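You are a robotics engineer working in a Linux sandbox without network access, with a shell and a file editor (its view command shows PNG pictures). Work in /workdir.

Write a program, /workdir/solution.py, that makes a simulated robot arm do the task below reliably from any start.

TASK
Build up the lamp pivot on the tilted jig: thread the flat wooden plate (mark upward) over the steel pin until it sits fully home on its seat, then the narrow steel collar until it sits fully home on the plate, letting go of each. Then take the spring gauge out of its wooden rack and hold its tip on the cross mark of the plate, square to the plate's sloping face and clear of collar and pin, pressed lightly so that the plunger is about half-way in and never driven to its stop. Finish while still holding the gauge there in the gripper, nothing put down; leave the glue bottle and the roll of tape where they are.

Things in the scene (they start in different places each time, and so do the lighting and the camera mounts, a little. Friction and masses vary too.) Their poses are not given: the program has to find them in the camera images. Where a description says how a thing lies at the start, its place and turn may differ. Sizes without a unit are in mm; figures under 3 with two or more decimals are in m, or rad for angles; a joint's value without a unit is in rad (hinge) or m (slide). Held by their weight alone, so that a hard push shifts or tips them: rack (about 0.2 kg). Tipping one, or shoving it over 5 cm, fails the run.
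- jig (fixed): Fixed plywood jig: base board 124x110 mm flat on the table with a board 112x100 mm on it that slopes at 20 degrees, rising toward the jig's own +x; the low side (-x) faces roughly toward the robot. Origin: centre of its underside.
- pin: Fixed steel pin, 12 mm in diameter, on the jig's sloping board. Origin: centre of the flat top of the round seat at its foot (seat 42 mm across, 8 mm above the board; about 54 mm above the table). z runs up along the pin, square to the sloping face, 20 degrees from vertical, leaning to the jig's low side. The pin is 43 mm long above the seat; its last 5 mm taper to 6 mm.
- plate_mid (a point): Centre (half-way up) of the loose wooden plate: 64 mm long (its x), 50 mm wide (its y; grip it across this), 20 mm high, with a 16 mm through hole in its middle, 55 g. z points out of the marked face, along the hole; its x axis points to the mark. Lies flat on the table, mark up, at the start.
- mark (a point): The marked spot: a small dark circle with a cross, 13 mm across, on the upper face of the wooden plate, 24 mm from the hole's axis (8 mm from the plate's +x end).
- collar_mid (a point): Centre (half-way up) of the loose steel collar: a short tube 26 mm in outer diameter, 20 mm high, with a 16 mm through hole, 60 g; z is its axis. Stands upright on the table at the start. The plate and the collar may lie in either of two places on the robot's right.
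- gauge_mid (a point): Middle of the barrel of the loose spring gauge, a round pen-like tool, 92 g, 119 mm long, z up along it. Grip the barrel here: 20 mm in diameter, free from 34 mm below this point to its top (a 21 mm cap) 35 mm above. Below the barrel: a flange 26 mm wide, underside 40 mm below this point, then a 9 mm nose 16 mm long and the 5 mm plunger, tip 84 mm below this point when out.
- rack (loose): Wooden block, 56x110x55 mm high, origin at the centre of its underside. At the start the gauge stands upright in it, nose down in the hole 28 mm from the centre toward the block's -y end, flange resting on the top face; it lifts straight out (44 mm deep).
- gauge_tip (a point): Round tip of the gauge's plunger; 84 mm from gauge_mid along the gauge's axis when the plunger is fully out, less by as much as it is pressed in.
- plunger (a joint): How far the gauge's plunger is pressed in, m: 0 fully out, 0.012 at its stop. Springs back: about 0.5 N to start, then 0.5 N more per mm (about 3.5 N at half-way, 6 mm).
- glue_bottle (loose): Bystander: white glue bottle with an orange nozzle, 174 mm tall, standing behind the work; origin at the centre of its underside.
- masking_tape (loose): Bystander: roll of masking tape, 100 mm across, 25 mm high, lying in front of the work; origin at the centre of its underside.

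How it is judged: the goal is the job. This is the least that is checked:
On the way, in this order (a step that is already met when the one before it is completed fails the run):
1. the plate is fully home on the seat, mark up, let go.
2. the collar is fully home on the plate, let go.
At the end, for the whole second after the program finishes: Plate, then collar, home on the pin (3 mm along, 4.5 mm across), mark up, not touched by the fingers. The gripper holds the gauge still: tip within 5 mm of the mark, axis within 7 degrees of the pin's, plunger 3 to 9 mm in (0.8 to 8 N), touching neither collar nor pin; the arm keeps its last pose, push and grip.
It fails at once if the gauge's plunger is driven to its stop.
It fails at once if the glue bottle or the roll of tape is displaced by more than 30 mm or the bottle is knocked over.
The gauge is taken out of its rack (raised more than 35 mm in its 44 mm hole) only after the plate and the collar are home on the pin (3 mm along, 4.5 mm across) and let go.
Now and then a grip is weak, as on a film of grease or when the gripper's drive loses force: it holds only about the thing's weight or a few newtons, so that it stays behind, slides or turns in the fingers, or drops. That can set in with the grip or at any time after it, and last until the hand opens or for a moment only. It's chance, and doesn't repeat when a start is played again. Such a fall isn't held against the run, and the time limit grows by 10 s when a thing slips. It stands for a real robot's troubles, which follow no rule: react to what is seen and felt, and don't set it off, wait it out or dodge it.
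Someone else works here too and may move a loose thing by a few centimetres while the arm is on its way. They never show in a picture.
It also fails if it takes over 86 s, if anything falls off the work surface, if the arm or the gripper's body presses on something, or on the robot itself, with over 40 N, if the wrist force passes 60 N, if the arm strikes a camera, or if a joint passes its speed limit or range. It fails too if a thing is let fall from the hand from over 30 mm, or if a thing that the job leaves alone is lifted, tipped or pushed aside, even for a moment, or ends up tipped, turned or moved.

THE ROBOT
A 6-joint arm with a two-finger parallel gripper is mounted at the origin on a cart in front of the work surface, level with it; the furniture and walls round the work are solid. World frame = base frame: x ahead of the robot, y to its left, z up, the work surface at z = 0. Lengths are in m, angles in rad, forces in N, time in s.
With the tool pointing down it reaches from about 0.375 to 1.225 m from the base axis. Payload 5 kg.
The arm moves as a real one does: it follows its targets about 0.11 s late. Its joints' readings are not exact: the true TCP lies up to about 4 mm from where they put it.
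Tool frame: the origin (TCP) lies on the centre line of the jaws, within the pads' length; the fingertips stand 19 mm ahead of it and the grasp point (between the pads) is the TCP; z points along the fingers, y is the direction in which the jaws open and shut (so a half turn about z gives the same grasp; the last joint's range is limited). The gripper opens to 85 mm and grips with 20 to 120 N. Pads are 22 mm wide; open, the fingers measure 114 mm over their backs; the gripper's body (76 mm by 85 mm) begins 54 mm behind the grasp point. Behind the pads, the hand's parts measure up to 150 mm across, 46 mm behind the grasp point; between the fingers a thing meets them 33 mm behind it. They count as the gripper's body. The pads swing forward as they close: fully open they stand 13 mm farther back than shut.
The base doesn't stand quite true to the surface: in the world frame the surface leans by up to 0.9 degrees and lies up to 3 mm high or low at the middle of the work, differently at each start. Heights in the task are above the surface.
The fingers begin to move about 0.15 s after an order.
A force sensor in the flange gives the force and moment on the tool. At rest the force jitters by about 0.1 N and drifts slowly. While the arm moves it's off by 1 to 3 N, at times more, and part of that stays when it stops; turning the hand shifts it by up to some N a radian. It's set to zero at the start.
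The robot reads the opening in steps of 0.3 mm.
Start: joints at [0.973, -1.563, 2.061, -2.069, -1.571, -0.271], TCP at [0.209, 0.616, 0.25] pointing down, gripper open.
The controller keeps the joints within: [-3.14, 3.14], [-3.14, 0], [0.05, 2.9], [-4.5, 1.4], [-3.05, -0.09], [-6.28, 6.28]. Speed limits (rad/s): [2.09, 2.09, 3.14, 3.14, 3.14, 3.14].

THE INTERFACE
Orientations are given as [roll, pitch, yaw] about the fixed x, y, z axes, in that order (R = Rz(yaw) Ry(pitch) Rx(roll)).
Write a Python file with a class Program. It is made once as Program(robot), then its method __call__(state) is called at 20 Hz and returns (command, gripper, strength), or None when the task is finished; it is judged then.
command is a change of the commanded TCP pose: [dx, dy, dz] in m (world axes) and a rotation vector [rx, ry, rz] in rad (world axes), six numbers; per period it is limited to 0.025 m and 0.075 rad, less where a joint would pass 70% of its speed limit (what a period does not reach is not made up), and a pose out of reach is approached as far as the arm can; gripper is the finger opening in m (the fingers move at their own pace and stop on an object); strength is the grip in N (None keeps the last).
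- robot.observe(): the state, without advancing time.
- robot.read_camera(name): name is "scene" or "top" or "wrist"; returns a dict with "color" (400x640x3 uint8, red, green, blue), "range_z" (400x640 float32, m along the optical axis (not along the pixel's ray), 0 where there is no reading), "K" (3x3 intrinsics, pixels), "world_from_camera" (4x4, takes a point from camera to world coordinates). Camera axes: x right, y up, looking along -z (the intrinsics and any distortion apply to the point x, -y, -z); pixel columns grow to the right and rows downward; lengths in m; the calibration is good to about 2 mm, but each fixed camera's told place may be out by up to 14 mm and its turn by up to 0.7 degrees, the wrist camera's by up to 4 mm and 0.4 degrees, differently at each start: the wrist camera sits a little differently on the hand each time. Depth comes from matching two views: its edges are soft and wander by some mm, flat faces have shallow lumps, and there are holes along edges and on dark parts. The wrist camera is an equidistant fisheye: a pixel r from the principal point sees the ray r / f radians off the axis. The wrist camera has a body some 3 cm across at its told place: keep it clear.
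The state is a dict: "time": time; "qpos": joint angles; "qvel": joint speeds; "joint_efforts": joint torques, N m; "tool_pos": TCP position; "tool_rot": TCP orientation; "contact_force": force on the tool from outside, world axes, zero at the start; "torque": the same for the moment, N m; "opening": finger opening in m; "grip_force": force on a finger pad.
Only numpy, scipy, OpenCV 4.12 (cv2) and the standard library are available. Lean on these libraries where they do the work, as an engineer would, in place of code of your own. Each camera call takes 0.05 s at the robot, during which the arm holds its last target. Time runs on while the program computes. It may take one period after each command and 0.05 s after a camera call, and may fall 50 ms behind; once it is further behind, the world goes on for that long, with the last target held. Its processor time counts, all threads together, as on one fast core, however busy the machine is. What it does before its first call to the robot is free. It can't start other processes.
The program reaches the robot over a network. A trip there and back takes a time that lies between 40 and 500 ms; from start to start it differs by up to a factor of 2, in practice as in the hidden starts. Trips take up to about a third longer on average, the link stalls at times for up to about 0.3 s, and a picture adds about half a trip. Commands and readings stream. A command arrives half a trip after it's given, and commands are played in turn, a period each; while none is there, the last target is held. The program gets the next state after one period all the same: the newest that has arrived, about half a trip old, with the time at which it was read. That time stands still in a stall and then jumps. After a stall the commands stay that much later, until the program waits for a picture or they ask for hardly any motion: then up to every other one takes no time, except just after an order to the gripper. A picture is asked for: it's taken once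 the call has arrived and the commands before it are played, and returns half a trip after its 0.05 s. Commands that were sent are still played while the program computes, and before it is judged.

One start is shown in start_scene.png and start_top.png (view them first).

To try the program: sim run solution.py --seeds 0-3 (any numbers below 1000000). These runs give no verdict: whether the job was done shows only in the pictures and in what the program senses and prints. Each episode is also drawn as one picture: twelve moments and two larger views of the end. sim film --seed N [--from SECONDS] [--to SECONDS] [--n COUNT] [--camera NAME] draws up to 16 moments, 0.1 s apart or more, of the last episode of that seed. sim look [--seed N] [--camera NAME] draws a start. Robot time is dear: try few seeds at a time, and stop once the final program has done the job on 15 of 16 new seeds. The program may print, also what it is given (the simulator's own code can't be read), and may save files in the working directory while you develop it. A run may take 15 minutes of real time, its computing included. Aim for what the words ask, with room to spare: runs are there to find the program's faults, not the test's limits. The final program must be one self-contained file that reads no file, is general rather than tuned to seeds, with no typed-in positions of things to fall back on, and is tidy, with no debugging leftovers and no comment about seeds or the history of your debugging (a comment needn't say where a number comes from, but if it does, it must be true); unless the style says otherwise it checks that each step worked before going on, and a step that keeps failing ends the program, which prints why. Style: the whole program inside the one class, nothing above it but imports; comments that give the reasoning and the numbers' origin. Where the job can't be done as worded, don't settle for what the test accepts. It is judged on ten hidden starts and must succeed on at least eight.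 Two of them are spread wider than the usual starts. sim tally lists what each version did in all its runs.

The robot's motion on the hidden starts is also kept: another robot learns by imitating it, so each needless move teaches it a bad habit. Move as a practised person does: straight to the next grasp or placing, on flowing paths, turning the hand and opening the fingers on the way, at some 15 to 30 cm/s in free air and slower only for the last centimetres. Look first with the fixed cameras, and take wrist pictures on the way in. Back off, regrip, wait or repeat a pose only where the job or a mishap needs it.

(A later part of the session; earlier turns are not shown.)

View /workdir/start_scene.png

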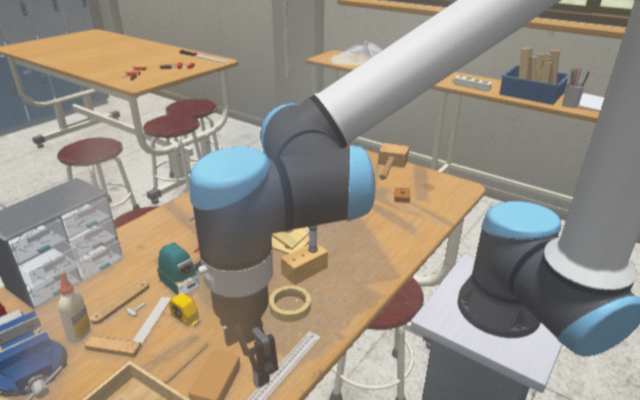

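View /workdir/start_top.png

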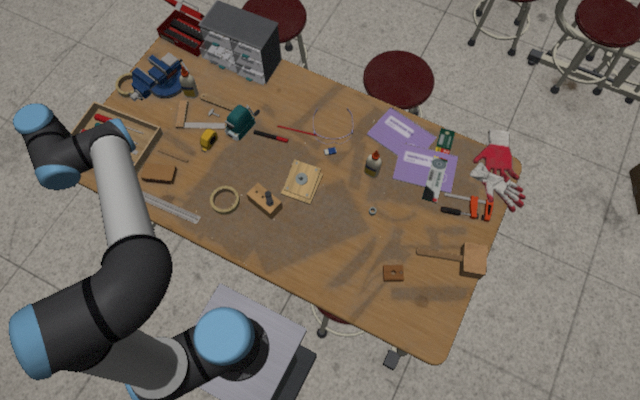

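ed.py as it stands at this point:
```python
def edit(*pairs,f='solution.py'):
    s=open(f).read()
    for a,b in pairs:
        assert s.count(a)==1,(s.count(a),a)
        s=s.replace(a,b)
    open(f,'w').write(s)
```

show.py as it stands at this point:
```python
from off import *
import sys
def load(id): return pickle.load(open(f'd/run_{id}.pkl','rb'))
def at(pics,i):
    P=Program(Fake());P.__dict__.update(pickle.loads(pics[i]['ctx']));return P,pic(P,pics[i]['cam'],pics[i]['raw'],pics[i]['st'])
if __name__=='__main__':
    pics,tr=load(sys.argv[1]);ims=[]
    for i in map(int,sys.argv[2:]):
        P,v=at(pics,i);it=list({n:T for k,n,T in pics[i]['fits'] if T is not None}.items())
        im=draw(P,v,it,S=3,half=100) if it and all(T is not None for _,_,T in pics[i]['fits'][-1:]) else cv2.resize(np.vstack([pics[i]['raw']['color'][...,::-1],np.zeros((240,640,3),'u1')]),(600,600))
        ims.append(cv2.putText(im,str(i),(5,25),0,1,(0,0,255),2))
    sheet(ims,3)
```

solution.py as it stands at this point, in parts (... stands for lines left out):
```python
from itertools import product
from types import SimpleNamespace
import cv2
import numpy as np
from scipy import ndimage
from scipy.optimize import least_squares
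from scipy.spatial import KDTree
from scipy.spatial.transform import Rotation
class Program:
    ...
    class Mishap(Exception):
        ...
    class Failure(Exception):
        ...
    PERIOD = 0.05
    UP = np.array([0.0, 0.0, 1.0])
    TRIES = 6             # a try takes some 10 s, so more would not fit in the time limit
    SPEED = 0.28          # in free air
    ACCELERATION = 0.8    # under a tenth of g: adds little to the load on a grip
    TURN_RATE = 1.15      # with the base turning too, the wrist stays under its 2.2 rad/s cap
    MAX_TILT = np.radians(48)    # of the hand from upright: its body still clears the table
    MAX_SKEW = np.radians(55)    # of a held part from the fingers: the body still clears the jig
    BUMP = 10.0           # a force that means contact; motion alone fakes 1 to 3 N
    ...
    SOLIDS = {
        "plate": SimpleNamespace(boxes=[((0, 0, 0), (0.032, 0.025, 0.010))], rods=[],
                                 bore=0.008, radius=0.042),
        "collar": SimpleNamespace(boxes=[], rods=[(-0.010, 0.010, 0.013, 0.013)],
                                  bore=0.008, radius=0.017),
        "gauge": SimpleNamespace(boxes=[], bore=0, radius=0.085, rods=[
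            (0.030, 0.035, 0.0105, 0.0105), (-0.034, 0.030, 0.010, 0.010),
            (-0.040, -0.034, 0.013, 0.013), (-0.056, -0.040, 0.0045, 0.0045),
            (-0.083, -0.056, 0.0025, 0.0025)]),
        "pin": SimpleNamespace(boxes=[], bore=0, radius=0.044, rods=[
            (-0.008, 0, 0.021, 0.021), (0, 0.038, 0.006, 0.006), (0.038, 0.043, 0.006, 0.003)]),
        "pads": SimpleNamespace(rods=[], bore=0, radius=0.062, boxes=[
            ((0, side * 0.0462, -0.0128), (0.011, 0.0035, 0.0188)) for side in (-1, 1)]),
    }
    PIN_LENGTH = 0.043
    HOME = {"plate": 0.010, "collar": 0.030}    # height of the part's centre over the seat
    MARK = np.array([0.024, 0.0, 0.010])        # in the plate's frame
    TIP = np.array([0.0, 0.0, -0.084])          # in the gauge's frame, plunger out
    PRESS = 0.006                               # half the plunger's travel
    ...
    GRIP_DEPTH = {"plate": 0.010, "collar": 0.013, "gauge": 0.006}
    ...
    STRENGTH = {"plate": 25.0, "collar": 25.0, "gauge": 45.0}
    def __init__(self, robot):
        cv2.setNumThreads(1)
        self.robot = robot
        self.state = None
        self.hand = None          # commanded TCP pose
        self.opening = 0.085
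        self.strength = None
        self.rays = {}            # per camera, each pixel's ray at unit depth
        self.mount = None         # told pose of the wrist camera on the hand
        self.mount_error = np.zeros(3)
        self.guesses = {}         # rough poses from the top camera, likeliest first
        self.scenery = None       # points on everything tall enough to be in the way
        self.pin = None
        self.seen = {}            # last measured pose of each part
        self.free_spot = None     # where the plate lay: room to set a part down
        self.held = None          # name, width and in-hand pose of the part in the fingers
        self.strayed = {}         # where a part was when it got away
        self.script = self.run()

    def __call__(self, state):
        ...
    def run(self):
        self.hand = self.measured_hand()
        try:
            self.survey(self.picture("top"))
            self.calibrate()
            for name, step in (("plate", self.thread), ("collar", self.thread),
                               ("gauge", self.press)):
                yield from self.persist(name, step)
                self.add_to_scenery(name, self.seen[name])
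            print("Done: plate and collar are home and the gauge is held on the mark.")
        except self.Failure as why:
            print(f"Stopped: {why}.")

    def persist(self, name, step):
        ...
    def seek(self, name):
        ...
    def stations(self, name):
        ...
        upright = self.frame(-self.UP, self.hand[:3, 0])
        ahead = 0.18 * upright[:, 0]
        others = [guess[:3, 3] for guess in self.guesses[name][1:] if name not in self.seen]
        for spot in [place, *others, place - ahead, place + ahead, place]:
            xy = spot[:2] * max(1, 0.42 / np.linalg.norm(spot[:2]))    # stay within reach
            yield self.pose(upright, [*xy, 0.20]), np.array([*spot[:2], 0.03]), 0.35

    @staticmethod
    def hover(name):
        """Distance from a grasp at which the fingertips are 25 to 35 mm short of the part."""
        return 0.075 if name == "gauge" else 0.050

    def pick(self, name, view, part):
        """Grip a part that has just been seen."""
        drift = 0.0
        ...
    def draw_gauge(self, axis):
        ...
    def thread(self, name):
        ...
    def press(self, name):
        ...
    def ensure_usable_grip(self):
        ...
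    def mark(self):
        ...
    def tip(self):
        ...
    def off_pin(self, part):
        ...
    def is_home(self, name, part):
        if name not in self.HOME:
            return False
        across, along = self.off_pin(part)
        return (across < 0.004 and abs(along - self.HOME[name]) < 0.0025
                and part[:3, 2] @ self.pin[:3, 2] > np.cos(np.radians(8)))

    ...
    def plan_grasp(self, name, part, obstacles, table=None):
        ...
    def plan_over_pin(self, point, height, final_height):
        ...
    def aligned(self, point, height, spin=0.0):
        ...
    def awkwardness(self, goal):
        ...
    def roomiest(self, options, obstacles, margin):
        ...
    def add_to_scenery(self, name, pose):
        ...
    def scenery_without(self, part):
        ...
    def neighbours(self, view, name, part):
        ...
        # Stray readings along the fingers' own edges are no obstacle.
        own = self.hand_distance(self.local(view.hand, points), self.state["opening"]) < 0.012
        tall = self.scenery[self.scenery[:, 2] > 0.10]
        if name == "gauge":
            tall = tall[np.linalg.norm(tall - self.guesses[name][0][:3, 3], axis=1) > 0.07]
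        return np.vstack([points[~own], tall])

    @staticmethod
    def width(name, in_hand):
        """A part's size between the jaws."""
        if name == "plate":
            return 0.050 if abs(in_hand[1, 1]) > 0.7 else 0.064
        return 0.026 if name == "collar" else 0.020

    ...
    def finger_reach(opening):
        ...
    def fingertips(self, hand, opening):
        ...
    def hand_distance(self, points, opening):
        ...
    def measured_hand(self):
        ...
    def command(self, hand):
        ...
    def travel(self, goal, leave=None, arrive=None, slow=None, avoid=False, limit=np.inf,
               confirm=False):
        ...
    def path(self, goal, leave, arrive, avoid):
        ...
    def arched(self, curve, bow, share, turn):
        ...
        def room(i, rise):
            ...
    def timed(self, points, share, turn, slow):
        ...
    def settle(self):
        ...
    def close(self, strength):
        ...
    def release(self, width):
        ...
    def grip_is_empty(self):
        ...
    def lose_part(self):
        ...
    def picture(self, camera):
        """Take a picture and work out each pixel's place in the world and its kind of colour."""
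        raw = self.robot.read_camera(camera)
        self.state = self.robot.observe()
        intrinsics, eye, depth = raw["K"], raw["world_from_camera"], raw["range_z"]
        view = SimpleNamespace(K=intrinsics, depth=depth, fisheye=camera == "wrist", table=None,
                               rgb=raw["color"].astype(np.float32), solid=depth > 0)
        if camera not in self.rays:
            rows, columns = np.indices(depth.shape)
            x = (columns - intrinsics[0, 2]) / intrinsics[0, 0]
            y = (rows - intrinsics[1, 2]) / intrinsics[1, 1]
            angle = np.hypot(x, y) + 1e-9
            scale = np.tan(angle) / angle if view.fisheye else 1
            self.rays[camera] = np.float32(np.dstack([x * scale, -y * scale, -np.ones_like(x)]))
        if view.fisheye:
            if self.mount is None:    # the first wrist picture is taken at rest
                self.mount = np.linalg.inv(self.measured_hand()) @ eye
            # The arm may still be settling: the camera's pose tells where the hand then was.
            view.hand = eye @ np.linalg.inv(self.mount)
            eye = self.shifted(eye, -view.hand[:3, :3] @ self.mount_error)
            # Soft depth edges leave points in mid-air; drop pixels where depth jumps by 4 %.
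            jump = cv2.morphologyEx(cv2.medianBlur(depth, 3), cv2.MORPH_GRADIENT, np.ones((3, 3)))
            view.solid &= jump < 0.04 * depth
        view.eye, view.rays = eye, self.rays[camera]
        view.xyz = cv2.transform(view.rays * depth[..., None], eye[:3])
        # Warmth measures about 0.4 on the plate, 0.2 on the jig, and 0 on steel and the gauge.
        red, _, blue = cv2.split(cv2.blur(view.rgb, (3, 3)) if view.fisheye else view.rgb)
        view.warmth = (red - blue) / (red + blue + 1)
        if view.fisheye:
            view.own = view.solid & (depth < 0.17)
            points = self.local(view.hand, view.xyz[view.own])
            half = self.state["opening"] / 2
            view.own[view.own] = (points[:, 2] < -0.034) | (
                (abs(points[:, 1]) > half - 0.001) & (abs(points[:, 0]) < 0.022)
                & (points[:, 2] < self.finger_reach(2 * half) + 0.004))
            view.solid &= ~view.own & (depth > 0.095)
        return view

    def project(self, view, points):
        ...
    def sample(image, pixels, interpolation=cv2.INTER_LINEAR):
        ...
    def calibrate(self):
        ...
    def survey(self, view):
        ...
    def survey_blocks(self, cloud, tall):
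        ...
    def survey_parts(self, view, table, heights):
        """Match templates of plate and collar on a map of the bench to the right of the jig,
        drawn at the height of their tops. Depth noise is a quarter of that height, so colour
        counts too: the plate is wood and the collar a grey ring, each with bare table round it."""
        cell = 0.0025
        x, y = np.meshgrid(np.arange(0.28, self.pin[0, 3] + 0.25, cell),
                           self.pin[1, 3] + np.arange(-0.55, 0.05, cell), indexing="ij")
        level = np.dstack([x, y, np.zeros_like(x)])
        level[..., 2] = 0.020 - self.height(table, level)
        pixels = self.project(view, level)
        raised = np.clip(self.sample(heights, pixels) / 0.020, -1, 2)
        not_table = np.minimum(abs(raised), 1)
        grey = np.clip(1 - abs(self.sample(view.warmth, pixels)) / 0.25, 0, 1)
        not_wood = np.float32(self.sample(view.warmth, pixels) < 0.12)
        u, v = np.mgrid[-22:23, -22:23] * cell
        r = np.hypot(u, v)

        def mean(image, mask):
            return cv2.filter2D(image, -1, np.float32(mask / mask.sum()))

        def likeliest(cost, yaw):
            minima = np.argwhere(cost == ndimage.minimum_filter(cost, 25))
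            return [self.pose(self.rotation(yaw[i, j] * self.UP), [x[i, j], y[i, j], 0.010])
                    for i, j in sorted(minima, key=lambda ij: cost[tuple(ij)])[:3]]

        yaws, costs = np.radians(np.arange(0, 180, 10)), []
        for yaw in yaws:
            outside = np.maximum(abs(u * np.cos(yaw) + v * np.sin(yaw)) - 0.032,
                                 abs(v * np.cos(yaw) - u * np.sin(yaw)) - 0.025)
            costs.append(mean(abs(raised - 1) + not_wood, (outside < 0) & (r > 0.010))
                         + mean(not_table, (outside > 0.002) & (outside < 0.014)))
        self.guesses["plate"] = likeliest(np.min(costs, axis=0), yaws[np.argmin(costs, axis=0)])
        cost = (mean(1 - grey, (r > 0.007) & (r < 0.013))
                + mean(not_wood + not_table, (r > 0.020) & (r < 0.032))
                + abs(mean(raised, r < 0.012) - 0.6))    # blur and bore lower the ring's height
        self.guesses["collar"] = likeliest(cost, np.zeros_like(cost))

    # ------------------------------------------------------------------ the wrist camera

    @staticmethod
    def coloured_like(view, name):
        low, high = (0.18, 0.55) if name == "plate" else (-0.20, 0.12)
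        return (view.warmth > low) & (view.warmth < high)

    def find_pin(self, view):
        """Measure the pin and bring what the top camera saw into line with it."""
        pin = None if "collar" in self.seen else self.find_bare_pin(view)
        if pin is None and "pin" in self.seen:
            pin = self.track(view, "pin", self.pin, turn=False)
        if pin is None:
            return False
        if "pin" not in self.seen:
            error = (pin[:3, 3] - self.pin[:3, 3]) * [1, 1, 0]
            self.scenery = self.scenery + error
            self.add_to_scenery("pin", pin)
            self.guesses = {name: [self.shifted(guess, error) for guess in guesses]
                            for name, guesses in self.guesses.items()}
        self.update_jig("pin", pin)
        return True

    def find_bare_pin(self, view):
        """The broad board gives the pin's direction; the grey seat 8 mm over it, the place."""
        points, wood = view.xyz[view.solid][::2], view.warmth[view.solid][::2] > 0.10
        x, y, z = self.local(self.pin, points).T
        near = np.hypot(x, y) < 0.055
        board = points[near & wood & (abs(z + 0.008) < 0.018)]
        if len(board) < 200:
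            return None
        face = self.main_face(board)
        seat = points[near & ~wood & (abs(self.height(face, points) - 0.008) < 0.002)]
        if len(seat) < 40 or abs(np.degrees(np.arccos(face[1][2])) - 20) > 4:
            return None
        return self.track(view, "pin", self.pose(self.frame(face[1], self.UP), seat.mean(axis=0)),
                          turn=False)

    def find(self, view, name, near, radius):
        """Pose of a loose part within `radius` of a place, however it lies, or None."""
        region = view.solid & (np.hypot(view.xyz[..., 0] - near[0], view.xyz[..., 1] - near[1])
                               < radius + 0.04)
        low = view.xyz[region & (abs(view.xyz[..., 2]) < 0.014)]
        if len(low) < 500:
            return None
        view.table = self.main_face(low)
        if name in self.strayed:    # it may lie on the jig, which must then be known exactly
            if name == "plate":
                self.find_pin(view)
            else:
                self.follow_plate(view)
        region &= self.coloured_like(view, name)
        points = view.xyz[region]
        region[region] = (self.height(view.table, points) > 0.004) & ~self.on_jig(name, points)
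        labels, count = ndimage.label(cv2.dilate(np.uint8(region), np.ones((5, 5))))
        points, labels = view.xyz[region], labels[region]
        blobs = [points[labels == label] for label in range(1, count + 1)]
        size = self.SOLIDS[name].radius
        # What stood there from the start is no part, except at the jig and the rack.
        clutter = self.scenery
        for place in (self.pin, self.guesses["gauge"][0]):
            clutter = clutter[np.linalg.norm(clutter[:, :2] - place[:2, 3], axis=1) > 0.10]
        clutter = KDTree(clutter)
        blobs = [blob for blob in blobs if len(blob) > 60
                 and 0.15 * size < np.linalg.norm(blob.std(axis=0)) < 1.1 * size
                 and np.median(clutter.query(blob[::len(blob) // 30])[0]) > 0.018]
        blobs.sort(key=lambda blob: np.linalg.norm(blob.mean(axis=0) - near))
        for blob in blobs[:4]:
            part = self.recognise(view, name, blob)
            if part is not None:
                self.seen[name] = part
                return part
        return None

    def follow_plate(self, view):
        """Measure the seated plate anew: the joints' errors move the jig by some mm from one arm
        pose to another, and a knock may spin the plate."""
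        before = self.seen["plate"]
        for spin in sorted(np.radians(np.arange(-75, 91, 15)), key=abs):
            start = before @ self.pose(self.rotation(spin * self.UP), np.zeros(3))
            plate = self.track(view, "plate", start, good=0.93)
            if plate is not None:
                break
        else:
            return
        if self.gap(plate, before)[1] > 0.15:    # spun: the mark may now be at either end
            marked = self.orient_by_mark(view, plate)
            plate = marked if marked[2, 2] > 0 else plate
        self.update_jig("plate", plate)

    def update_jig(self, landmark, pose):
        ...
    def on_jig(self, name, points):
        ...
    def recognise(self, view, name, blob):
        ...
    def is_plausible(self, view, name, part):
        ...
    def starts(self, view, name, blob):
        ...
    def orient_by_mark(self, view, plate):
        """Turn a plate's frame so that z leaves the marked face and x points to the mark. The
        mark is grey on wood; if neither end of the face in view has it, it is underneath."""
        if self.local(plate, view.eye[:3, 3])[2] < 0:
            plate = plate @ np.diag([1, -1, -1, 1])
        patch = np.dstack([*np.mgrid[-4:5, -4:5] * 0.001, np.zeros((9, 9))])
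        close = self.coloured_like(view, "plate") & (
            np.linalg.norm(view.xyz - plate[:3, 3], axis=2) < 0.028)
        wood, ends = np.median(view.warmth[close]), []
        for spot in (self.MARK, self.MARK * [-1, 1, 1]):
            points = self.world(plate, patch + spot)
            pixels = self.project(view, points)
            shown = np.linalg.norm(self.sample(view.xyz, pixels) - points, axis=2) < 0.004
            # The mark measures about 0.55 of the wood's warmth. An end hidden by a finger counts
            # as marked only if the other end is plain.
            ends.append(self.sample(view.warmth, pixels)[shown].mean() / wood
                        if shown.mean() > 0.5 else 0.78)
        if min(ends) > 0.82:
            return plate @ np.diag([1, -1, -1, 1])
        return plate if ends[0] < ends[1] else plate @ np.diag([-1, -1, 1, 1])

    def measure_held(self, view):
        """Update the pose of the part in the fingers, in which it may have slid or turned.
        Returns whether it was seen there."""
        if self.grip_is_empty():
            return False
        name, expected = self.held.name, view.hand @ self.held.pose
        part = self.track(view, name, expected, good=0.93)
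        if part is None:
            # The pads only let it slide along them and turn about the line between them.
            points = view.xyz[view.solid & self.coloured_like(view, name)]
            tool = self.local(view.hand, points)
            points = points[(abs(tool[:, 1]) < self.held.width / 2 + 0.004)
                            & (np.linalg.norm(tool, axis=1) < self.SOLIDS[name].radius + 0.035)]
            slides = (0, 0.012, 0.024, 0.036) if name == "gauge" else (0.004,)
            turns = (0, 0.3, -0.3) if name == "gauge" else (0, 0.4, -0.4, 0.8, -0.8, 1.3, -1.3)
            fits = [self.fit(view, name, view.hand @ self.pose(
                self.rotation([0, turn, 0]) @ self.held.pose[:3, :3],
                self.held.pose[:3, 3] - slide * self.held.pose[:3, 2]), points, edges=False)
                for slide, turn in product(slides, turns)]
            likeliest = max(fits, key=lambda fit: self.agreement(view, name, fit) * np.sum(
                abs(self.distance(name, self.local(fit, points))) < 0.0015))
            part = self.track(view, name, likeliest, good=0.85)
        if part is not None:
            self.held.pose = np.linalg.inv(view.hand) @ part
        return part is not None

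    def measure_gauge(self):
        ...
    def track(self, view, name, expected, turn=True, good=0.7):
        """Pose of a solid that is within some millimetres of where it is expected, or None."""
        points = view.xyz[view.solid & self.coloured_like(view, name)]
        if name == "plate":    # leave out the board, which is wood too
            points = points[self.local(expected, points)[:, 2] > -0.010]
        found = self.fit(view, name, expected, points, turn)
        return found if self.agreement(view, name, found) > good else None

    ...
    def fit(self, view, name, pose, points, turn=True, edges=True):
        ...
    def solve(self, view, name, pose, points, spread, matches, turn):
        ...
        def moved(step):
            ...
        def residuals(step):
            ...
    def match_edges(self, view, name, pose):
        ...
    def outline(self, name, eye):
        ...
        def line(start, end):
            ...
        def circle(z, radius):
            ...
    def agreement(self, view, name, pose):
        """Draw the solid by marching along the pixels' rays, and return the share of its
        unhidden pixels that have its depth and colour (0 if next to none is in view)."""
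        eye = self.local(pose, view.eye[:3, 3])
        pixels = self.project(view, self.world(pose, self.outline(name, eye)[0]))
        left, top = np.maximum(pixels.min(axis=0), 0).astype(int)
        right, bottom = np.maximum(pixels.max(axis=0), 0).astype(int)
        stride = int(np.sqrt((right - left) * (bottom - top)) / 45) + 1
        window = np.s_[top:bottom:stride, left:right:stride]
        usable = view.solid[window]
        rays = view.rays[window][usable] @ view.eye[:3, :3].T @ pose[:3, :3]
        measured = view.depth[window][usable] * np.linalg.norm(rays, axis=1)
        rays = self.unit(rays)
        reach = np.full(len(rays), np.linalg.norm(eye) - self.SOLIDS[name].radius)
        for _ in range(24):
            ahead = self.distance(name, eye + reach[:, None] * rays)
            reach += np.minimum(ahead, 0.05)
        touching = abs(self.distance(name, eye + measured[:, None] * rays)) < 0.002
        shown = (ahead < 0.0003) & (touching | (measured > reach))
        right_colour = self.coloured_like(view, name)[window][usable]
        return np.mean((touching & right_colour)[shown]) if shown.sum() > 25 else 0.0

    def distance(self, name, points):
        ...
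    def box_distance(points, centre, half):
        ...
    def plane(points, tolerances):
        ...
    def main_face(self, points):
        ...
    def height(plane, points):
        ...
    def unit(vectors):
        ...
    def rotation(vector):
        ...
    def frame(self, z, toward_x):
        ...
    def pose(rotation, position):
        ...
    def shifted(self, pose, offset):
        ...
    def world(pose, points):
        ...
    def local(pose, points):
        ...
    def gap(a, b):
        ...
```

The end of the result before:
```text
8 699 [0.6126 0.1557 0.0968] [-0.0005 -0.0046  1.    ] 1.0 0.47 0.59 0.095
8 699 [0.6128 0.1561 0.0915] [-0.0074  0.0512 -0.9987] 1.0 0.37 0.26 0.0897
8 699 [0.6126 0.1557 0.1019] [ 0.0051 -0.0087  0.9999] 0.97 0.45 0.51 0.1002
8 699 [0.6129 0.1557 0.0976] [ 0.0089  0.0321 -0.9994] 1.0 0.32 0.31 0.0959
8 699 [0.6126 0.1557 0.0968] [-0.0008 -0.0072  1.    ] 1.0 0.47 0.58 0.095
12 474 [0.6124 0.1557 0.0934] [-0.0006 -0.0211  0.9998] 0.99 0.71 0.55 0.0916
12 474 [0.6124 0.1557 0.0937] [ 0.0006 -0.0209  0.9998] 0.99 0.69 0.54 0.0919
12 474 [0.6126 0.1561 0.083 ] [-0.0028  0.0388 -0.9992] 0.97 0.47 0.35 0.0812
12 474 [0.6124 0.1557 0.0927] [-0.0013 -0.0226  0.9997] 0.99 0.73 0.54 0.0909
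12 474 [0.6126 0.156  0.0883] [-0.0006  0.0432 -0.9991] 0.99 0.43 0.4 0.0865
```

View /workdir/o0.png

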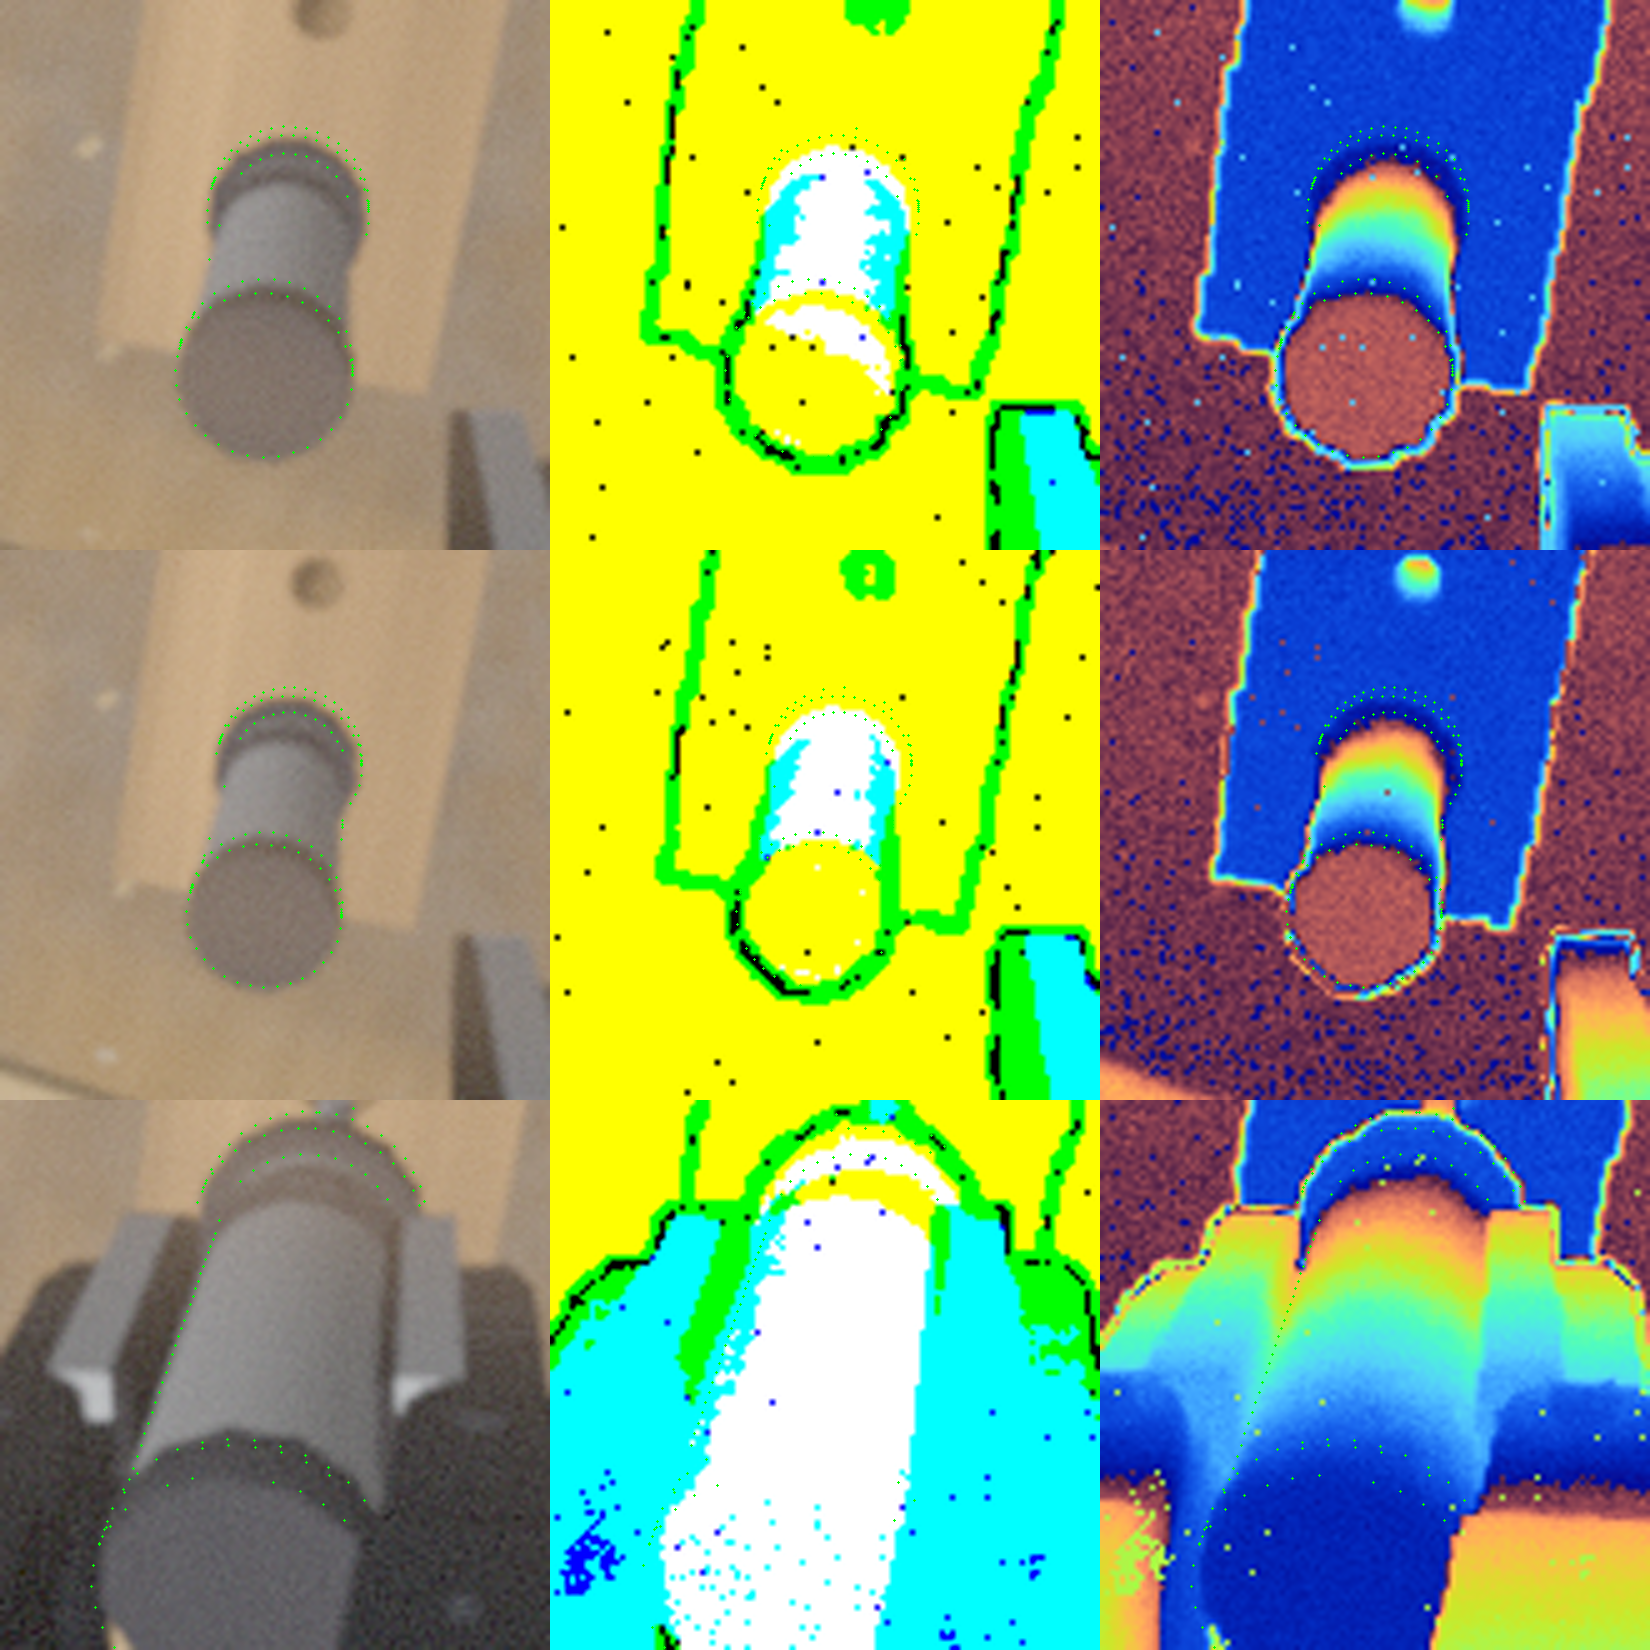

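```bash
cd /workdir; export OMP_NUM_THREADS=1 OPENBLAS_NUM_THREADS=1; python3 - <<'E'
from ed import edit
s=open('solution.py').read()
def between(a,b,new):
    global s
    i=s.index(a);j=s.index(b,i);s=s[:i]+new+s[j:]
between("        region &= self.coloured_like(view, name)","    def follow_plate",'''        for blob in self.blobs(view, name, region, near):
            part = self.recognise(view, name, blob)
            if part is not None:
                self.seen[name] = part
                return part
        return None

    def blobs(self, view, name, region, near):
        """Yield clumps of points over the table that have about the part's size and colour."""
        points, heights = view.xyz[region], np.zeros(region.shape)
        heights[region] = self.height(view.table, points) * ~self.on_jig(name, points)
        # What stood there from the start is no part, except at the jig and the rack.
        clutter = self.scenery
        for place in (self.pin, self.guesses["gauge"][0]):
            clutter = clutter[np.linalg.norm(clutter[:, :2] - place[:2, 3], axis=1) > 0.10]
        clutter, size = KDTree(clutter), self.SOLIDS[name].radius
        # A smear on the lens tints grey things like the wood round them. So cut by height first
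        # (the gauge's over its 55 mm rack), and by colour only to part things that touch.
        coldest, warmest = (0.24, 0.55) if name == "plate" else (-0.20, 0.20)
        colour = view.warmth > 0.28 if name == "plate" else view.warmth < 0.12
        masks = [heights > 0.004, (heights > 0.004) & colour]
        for mask in [heights > 0.058] * (name == "gauge") + masks:
            labels, count = ndimage.label(cv2.dilate(np.uint8(mask), np.ones((5, 5))))
            points, warmth, labels, found = view.xyz[mask], view.warmth[mask], labels[mask], []
            for label in range(1, count + 1):
                blob = points[labels == label]
                if (len(blob) > 60 and 0.15 * size < np.linalg.norm(blob.std(axis=0)) < 1.1 * size
                        and coldest < np.median(warmth[labels == label]) < warmest
                        and np.median(clutter.query(blob[::len(blob) // 30])[0]) > 0.018):
                    found.append(blob)
            yield from sorted(found, key=lambda blob: np.linalg.norm(blob.mean(axis=0) - near))[:3]

''')
between("    @staticmethod\n    def coloured_like","    def find_pin","")
between("        patch = np.dstack","            return plate @ np.diag([1, -1, -1, 1])\n        return plate if",'''        strip = np.dstack([*np.mgrid[-4:5, -18:19] * 0.001, np.zeros((9, 37))])
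        across, ends = abs(strip[..., 1]), []
        for spot in (self.MARK, self.MARK * [-1, 1, 1]):
            points = self.world(plate, strip + spot)
            pixels = self.project(view, points)
            warmth = self.sample(view.warmth, pixels)
            shown = np.linalg.norm(self.sample(view.xyz, pixels) - points, axis=2) < 0.004
            middle, beside = warmth[shown & (across < 0.0045)], warmth[shown & (across > 0.008)]
            # The mark measures about 0.55 of the warmth of the wood beside it. A hidden end counts
            # as marked only if the other end is plain.
            ends.append(middle.mean() / np.median(beside)
                        if min(len(middle), len(beside)) > 40 else 0.88)
        if min(ends) > 0.90:
''')
between('''        points = view.xyz[view.solid & self.coloured_like(view, name)]
        if name == "plate":''',"        found = self.fit",'''        # Leave out whatever it may stand on and, by colour, the steel in the plate's middle.
        floor = {"plate": -0.010, "collar": -0.007, "gauge": -0.056,
                 "pin": 0.023 if "plate" in self.done else -0.005}[name]
        points = view.xyz[view.solid & (view.warmth > 0.18) if name == "plate" else view.solid]
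        points = points[self.local(expected, points)[:, 2] > floor]
''')
open('solution.py','w').write(s)
edit(("            points = view.xyz[view.solid & self.coloured_like(view, name)]\n","            points = view.xyz[view.solid]\n"),
("""        right_colour = self.coloured_like(view, name)[window][usable]
        return np.mean((touching & right_colour)[shown])""","        return np.mean(touching[shown])"),
("have its depth and colour (0","have its depth (0"),
("""        points, wood = view.xyz[view.solid][::2], view.warmth[view.solid][::2] > 0.10
""","""        points, grey = view.xyz[view.solid][::2], view.warmth[view.solid][::2] < 0.20
"""),("near & wood & ","near & "),("near & ~wood & ","near & grey & "),
('None if "collar" in self.seen else','None if "plate" in self.done else'),
("                self.add_to_scenery(name, self.seen[name])\n","                self.done.add(name)\n                self.add_to_scenery(name, self.seen[name])\n"),
("        self.script = self.run()","        self.done = set()\n        self.script = self.run()"),
("""        cost = (mean(1 - grey, (r > 0.007) & (r < 0.013))
                + mean(not_wood + not_table, (r > 0.020) & (r < 0.032))
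""","""        ring, around = (r > 0.007) & (r < 0.013), (r > 0.020) & (r < 0.032)
        blue = self.sample(view.rgb, pixels)[..., 2]    # bright steel outshines wood in blue
        dullness = np.clip(mean(blue, around) / (mean(blue, ring) + 1), 0.8, 1.5)
        cost = (mean(1 - grey, ring) + dullness + mean(not_wood + not_table, around)
"""))
E
cat > t9.py <<'E'
from show import *
import collections,copy
A=float(sys.argv[1]);rng=np.random.default_rng(0);S=collections.defaultdict(list)
def haze(p,c,A):
    p=copy.deepcopy(p);im=p['raw']['color'].astype('f');v,u=np.mgrid[:400,:640];c=c+rng.normal(0,12,2)
    a=A*np.exp(-((u-c[0])**2+(v-c[1])**2)/2/45**2)[...,None];p['raw']['color']=np.uint8(im*(1-a)+a*cv2.GaussianBlur(im,(0,0),20));return [p]
for f in sorted(glob.glob('d/run_*')):
    pics,tr=pickle.load(open(f,'rb'))
    P,v=at(pics,0);g=pickle.loads(pics[1]['ctx'])['guesses']
    for n in('collar','plate'):
        Q,w=at(haze(pics[0],P.project(v,g[n][0][:3,3]),A),0);Q.survey(w)
        if P.gap(Q.guesses[n][0],g[n][0])[0]>.01: print('top',f,n,[P.gap(x,g[n][0])[0].round(2) for x in Q.guesses[n]])
    for i in range(2,len(pics)):
        for (k,n),T in {(k,n):T for k,n,T in pics[i]['fits'] if T is not None}.items():
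            P,v=at(pics,i);P,v=at(haze(pics[i],P.project(v,T[:3,3]),A),0)
            if 'collar' in P.seen:P.done.add('plate')
            t=time.process_time()
            if k=='find': R=P.find(v,n,T[:3,3],.12)
            elif P.held and P.held.name==n: k='held';R=v.hand@P.held.pose if P.measure_held(v) else None
            elif n=='pin': R=P.pin if P.find_pin(v) else None
            else:
                R=P.track(v,n,P.shifted(T,rng.normal(0,.001,3)))
                if n=='plate' and R is not None and not P.held:R=P.orient_by_mark(v,R)
            t=time.process_time()-t
            if R is None: print('NONE',f,i,k,n);continue
            d=P.gap(R,T);a=d[1] if n=='plate' else np.arccos(min(1,abs(R[:3,2]@T[:3,2])))
            if d[0]>.0012 or a>.06: print('off',f,i,k,n,round(d[0]*1e3,1),round(a*57.3,1))
            S[k,n].append((P.agreement(v,n,R),t))
for k,x in S.items():print(k,len(x),'min agree %.2f max t %.2f'%(np.min(x,0)[0],np.max(x,0)[1]))
E
(python3 t9.py 0 > a0.txt 2>&1 & python3 t9.py .55 > a1.txt 2>&1 & python3 t7.py > a2.txt 2>&1; wait); tail -n 40 a0.txt a1.txt a2.txt | cut -c1-150
```

```text
==> a0.txt <==
off d/run_15447.pkl 10 find collar 1.3 5.8
off d/run_19195.pkl 10 find collar 0.2 4.8
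NONE d/run_19195.pkl 14 track pin
off d/run_19195.pkl 21 track plate 0.2 179.5
off d/run_19195.pkl 21 find gauge 5.0 0.4
off d/run_26970.pkl 12 find gauge 4.1 0.9
off d/run_50204.pkl 15 track plate 2.5 176.0
off d/run_50204.pkl 17 track pin 4.4 0.0
off d/run_50204.pkl 24 track plate 0.8 179.3
off d/run_83913.pkl 5 track pin 10.9 0.1
off d/run_83913.pkl 17 find gauge 10.9 0.1
off d/run_84118.pkl 9 track collar 1.0 6.5
off d/run_86227.pkl 7 track collar 0.7 4.8
off d/run_94466.pkl 20 find gauge 5.2 0.1
('find', 'plate') 34 min agree 1.00 max t 0.08
('held', 'plate') 20 min agree 1.00 max t 0.03
('track', 'pin') 53 min agree 0.84 max t 0.04
('track', 'plate') 79 min agree 0.99 max t 0.03
('find', 'collar') 37 min agree 0.84 max t 0.33
('held', 'collar') 25 min agree 1.00 max t 0.03
('track', 'collar') 20 min agree 0.94 max t 0.04
('find', 'gauge') 33 min agree 0.90 max t 0.75
('held', 'gauge') 66 min agree 0.95 max t 0.05

==> a1.txt <==
top d/run_15447.pkl collar [np.float64(0.41), np.float64(0.41), np.float64(0.0)]
off d/run_19195.pkl 10 find collar 0.2 4.8
NONE d/run_19195.pkl 14 track pin
off d/run_19195.pkl 21 track plate 0.4 179.4
off d/run_19195.pkl 21 find gauge 5.0 0.6
off d/run_26970.pkl 12 find gauge 4.0 0.9
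top d/run_50204.pkl collar [np.float64(0.35), np.float64(0.0), np.float64(0.25)]
off d/run_50204.pkl 15 track plate 2.3 176.4
off d/run_50204.pkl 17 track pin 4.4 0.0
off d/run_50204.pkl 24 track plate 0.9 179.4
top d/run_59189.pkl collar [np.float64(0.27), np.float64(0.38), np.float64(0.0)]
top d/run_62288.pkl collar [np.float64(0.38), np.float64(0.0), np.float64(0.41)]
off d/run_83913.pkl 5 track pin 11.1 0.1
off d/run_84118.pkl 9 track collar 0.8 3.6
off d/run_94466.pkl 9 find collar 5.5 88.2
off d/run_94466.pkl 20 track plate 1.9 0.8
off d/run_94466.pkl 20 find gauge 5.3 0.1
('find', 'plate') 34 min agree 1.00 max t 0.08
('held', 'plate') 20 min agree 1.00 max t 0.03
('track', 'pin') 53 min agree 0.84 max t 0.04
('track', 'plate') 79 min agree 0.99 max t 0.03
('find', 'collar') 37 min agree 0.83 max t 0.33
('held', 'collar') 25 min agree 1.00 max t 0.03
('track', 'collar') 20 min agree 0.97 max t 0.04
('find', 'gauge') 33 min agree 0.92 max t 0.78
('held', 'gauge') 66 min agree 0.95 max t 0.05

==> a2.txt <==
  odd d/run_67892.pkl 7 plate [0.5884 0.0338 0.0619] [-0.3288  0.0541  0.9429] (np.float64(0.006595310905542475), np.float64(0.008049451301395838))
  slow gauge 1.0416979310000016
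  odd d/run_75594.pkl 7 plate [ 0.5543 -0.0762  0.0596] [-0.3229  0.0948  0.9417] (np.float64(0.006365859708803045), np.float64(0.008000776231310866))
  slow collar 0.6918951359999994
  odd d/run_83399.pkl 9 plate [0.4458 0.1786 0.061 ] [-0.3269 -0.0833  0.9414] (np.float64(0.0073992403041319476), np.float64(0.008060189209888298))
  odd d/run_83399.pkl 9 gauge [0.6915 0.3011 0.004 ] [ 0.1188 -0.9924 -0.031 ] (np.float64(0.23849860746538828), np.float64(-0.1338194134540807))
  slow gauge 0.8922860720000045
  slow collar 0.8577005190000051
  slow collar 0.7217845460000092
  odd d/run_83913.pkl 10 gauge [ 0.6441 -0.1114  0.1536] [ 0.3655  0.1039 -0.925 ] (np.float64(0.030294682978614595), np.float64(0.109178633820359))
  odd d/run_83913.pkl 11 plate [ 0.674  -0.0725  0.0625] [-0.3223 -0.0907  0.9423] (np.float64(0.0045221772776184235), np.float64(0.009531357954856916
  slow gauge 0.9648862399999985
  slow gauge 0.9209681429999961
  odd d/run_83913.pkl 14 plate [ 0.6747 -0.0728  0.0622] [-0.3278 -0.0972  0.9397] (np.float64(0.005739084687863231), np.float64(0.007977215549338078)
  slow gauge 0.8613013820000077
  odd d/run_83913.pkl 15 plate [0.5889 0.4834 0.0244] [-0.9561 -0.0494  0.2888] (np.float64(0.5610973953812504), np.float64(-0.05088862193279654))
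  odd d/run_83913.pkl 17 plate [ 0.6746 -0.0717  0.0624] [-0.3234 -0.092   0.9418] (np.float64(0.004518420252903053), np.float64(0.008215500847908414)
  MISS d/run_83913.pkl 17 gauge False
  odd d/run_83913.pkl 18 collar [ 0.6666 -0.0754  0.0881] [-0.5796 -0.2024  0.7893] (np.float64(0.0018812490854767173), np.float64(0.02913146095501568
  odd d/run_84118.pkl 6 gauge [ 0.7197 -0.4091  0.0084] [-0.2631  0.9646  0.0194] (np.float64(0.45452591844897), np.float64(-0.06678394613569759))
  odd d/run_84118.pkl 7 gauge [ 0.7171 -0.4008  0.0087] [-0.2517  0.9678 -0.0075] (np.float64(0.4463885989695439), np.float64(-0.06570795934734477))
  odd d/run_84118.pkl 9 plate [0.5346 0.0106 0.0604] [-0.3183 -0.078   0.9448] (np.float64(0.002145683294056693), np.float64(0.0060580267323889145))
  slow gauge 0.8633375219999948
  odd d/run_84118.pkl 10 plate [0.5319 0.0101 0.0603] [-0.3131 -0.0659  0.9474] (np.float64(0.006751109513154601), np.float64(0.006873091733479405))
  odd d/run_86227.pkl 5 plate [ 0.4235 -0.0545  0.057 ] [-0.3303  0.1154  0.9368] (np.float64(0.0034663029033826583), np.float64(0.004576047997896161)
  slow collar 0.8096201300000132
  slow gauge 1.0930168099999946
  odd d/run_91347.pkl 7 plate [0.5564 0.0193 0.0631] [-0.3391  0.0602  0.9388] (np.float64(0.00587028480454267), np.float64(0.007421959094300321))
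  slow gauge 1.0328170449999874
  slow collar 0.7535993779999899
  slow gauge 0.6389562059999889
  odd d/run_94466.pkl 11 plate [0.4943 0.183  0.0374] [0.9146 0.4044 0.0041] (np.float64(0.25969572342707664), np.float64(0.003352710072697353))
  odd d/run_94466.pkl 16 plate [ 0.4681 -0.0732  0.0646] [-0.3266  0.1168  0.9379] (np.float64(0.006266225498163913), np.float64(0.004906148225438602)
  odd d/run_94466.pkl 16 collar [ 0.4611 -0.0725  0.0836] [-0.3204  0.1451  0.9361] (np.float64(0.004171356911222429), np.float64(0.02950952072092288)
  odd d/run_94466.pkl 19 plate [ 0.4693 -0.0739  0.0642] [-0.3324  0.0987  0.938 ] (np.float64(0.004437583906162977), np.float64(0.008462583820329507)
  slow gauge 1.0050114480000047
  MISS d/run_94466.pkl 20 plate False
  odd d/run_94466.pkl 20 collar [ 0.4649 -0.0767  0.0856] [ 0.314  -0.926   0.2098] (np.float64(0.009397933427896372), np.float64(0.030996282968298584
  MISS d/run_94466.pkl 20 gauge False
  slow gauge 0.8759337870000081
```

```bash
cd /workdir; export OMP_NUM_THREADS=1 OPENBLAS_NUM_THREADS=1; python3 - <<'E'
from ed import edit
edit(("""            half = self.state["opening"] / 2
""","""            # Mask the hand; if it is empty, the whole gap too, as the fingers may be moving.
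            half = self.state["opening"] / 2 if self.held else 0.0
"""),("np.cos(np.radians(8)))","np.cos(np.radians(15)))"),
("""        cost = (mean(1 - grey, ring) + dullness + mean(not_wood + not_table, around)
""","""        cost = (mean(1 - grey, ring) + dullness + mean(not_table, around)
                + 2 * mean(not_wood, (r > 0.020) & (r < 0.055))
"""))
E
cat > t10.py <<'E'
from show import *
import collections
ims=[]
for id,i in (('83913',5),('50204',17),('19195',14)):
    pics,tr=load(id);P,v=at(pics,i);T=[x for k,m,x in pics[i]['fits'] if m=='pin'][0];s=P.pin
    if 'collar' in P.seen:P.done.add('plate')
    ok=P.find_pin(v);print(id,ok,'start',P.local(T,s[:3,3])*1e3,'new',P.local(T,P.pin[:3,3])*1e3,P.agreement(v,'pin',T),P.agreement(v,'pin',P.pin))
    ims+=[draw(P,v,[('pin',T)],S=6,half=40),draw(P,v,[('pin',P.pin)],S=6,half=40)]
sheet(ims,2)
E=collections.defaultdict(list);rng=np.random.default_rng(0)
for f in sorted(glob.glob('d/run_*')):
    pics,tr=pickle.load(open(f,'rb'))
    for i in range(2,len(pics)):
        c=pickle.loads(pics[i]['ctx'])
        if not c['held']: continue
        for n,T in {n:T for k,n,T in pics[i]['fits'] if T is not None}.items():
            if n==c['held'].name:
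              for d,a in ((-.006,0),(.005,0),(.011,0),(.02,.1),(0,.25)) if n=='gauge' else ((.005,0),(.003,.3),(0,-.6)):
                P,v=at(pics,i);H=np.linalg.inv(v.hand)@T;P.held.pose=P.pose(P.rotation([0,a,0])@H[:3,:3],H[:3,3]+d*H[:3,2]);q=P.TIP if n=='gauge' else -.01*P.UP
                e=np.linalg.norm(P.world(P.held.pose,q)-P.world(H,q))*1e3 if P.measure_held(v) else -1
                E[n,bool(abs(H[2,2])>.9),d,a].append(e)
            elif n=='pin':
              for _ in range(4):
                P,v=at(pics,i);k=c['held'].name;P.pin=P.shifted(T,rng.normal(0,.003 if k=='collar' else .010,3)*[1,1,.5])
                if k=='collar':P.done.add('plate')
                E[n,k].append(P.gap(P.pin,T)[0]*1e3 if P.find_pin(v) else -1)
for k,e in E.items(): e=np.array(e);print(k,len(e),'none',(e<0).sum(),'bad',np.sort(e[e>1.2]).round(1))
E
python3 t10.py
```

View /workdir/o0.png

```text
83913 True start [-0.7821  1.3627  0.756 ] new [-7.2242  8.2208 -0.0158] 0.9939759036144579 0.9342857142857143
50204 True start [-7.7562  3.1447  0.6927] new [-0.0898 -0.3615  4.4012] 1.0 0.8444444444444444
19195 False start [-0.5775  0.8078 -3.0762] new [-0.5775  0.8078 -3.0762] 1.0 0.0
('plate', True, 0.005, 0) 19 none 0 bad []
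('plate', True, 0.003, 0.3) 19 none 0 bad []
('plate', True, 0, -0.6) 19 none 0 bad []
('pin', 'plate') 80 none 0 bad []
('collar', True, 0.005, 0) 17 none 0 bad []
('collar', True, 0.003, 0.3) 17 none 0 bad []
('collar', True, 0, -0.6) 17 none 0 bad []
('pin', 'collar') 80 none 1 bad [4.2 4.2 4.3 4.3 4.4 4.5 4.7 5.  5.2 6.5]
('gauge', True, -0.006, 0) 56 none 0 bad [5.2 5.3 5.3 5.4]
('gauge', True, 0.005, 0) 56 none 0 bad [5.  5.1 5.1 5.2 5.2 5.2 5.2 5.2 5.2 5.2 5.2 5.2 5.2 5.2 5.2 5.2 5.3 5.3 5.3 5.3 5.3 5.3 5.3 5.3 5.3 5.3 5.3 5.3 5.4 5.4 5.4 5.4 5.4 5.4 5.4 5.4 5.4 5.4 5.5 5.5 5.5 5.5 5.5 5.5 5.5 5.6 6.  6.2]
('gauge', True, 0.011, 0) 56 none 0 bad [5.  5.1 5.2 5.2 5.2 5.2 5.2 5.2 5.2 5.2 5.2 5.2 5.2 5.3 5.3 5.3 5.3 5.3 5.3 5.3 5.3 5.3 5.3 5.3 5.3 5.3 5.3 5.3 5.4 5.4 5.4 5.4 5.4 5.4 5.4 5.4 5.4 5.4 5.4 5.4 5.5 5.5 5.5 5.5 5.5 5.6 6.  6.2]
('gauge', True, 0.02, 0.1) 56 none 0 bad [5.2 5.3 5.3 5.4]
('gauge', True, 0, 0.25) 56 none 0 bad []
('collar', False, 0.005, 0) 8 none 0 bad []
('collar', False, 0.003, 0.3) 8 none 0 bad []
('collar', False, 0, -0.6) 8 none 0 bad []
('gauge', False, -0.006, 0) 10 none 0 bad []
('gauge', False, 0.005, 0) 10 none 0 bad []
('gauge', False, 0.011, 0) 10 none 0 bad [1.5]
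('gauge', False, 0.02, 0.1) 10 none 0 bad [20.1]
('gauge', False, 0, 0.25) 10 none 0 bad []
('plate', False, 0.005, 0) 1 none 0 bad []
('plate', False, 0.003, 0.3) 1 none 0 bad []
('plate', False, 0, -0.6) 1 none 0 bad []
```

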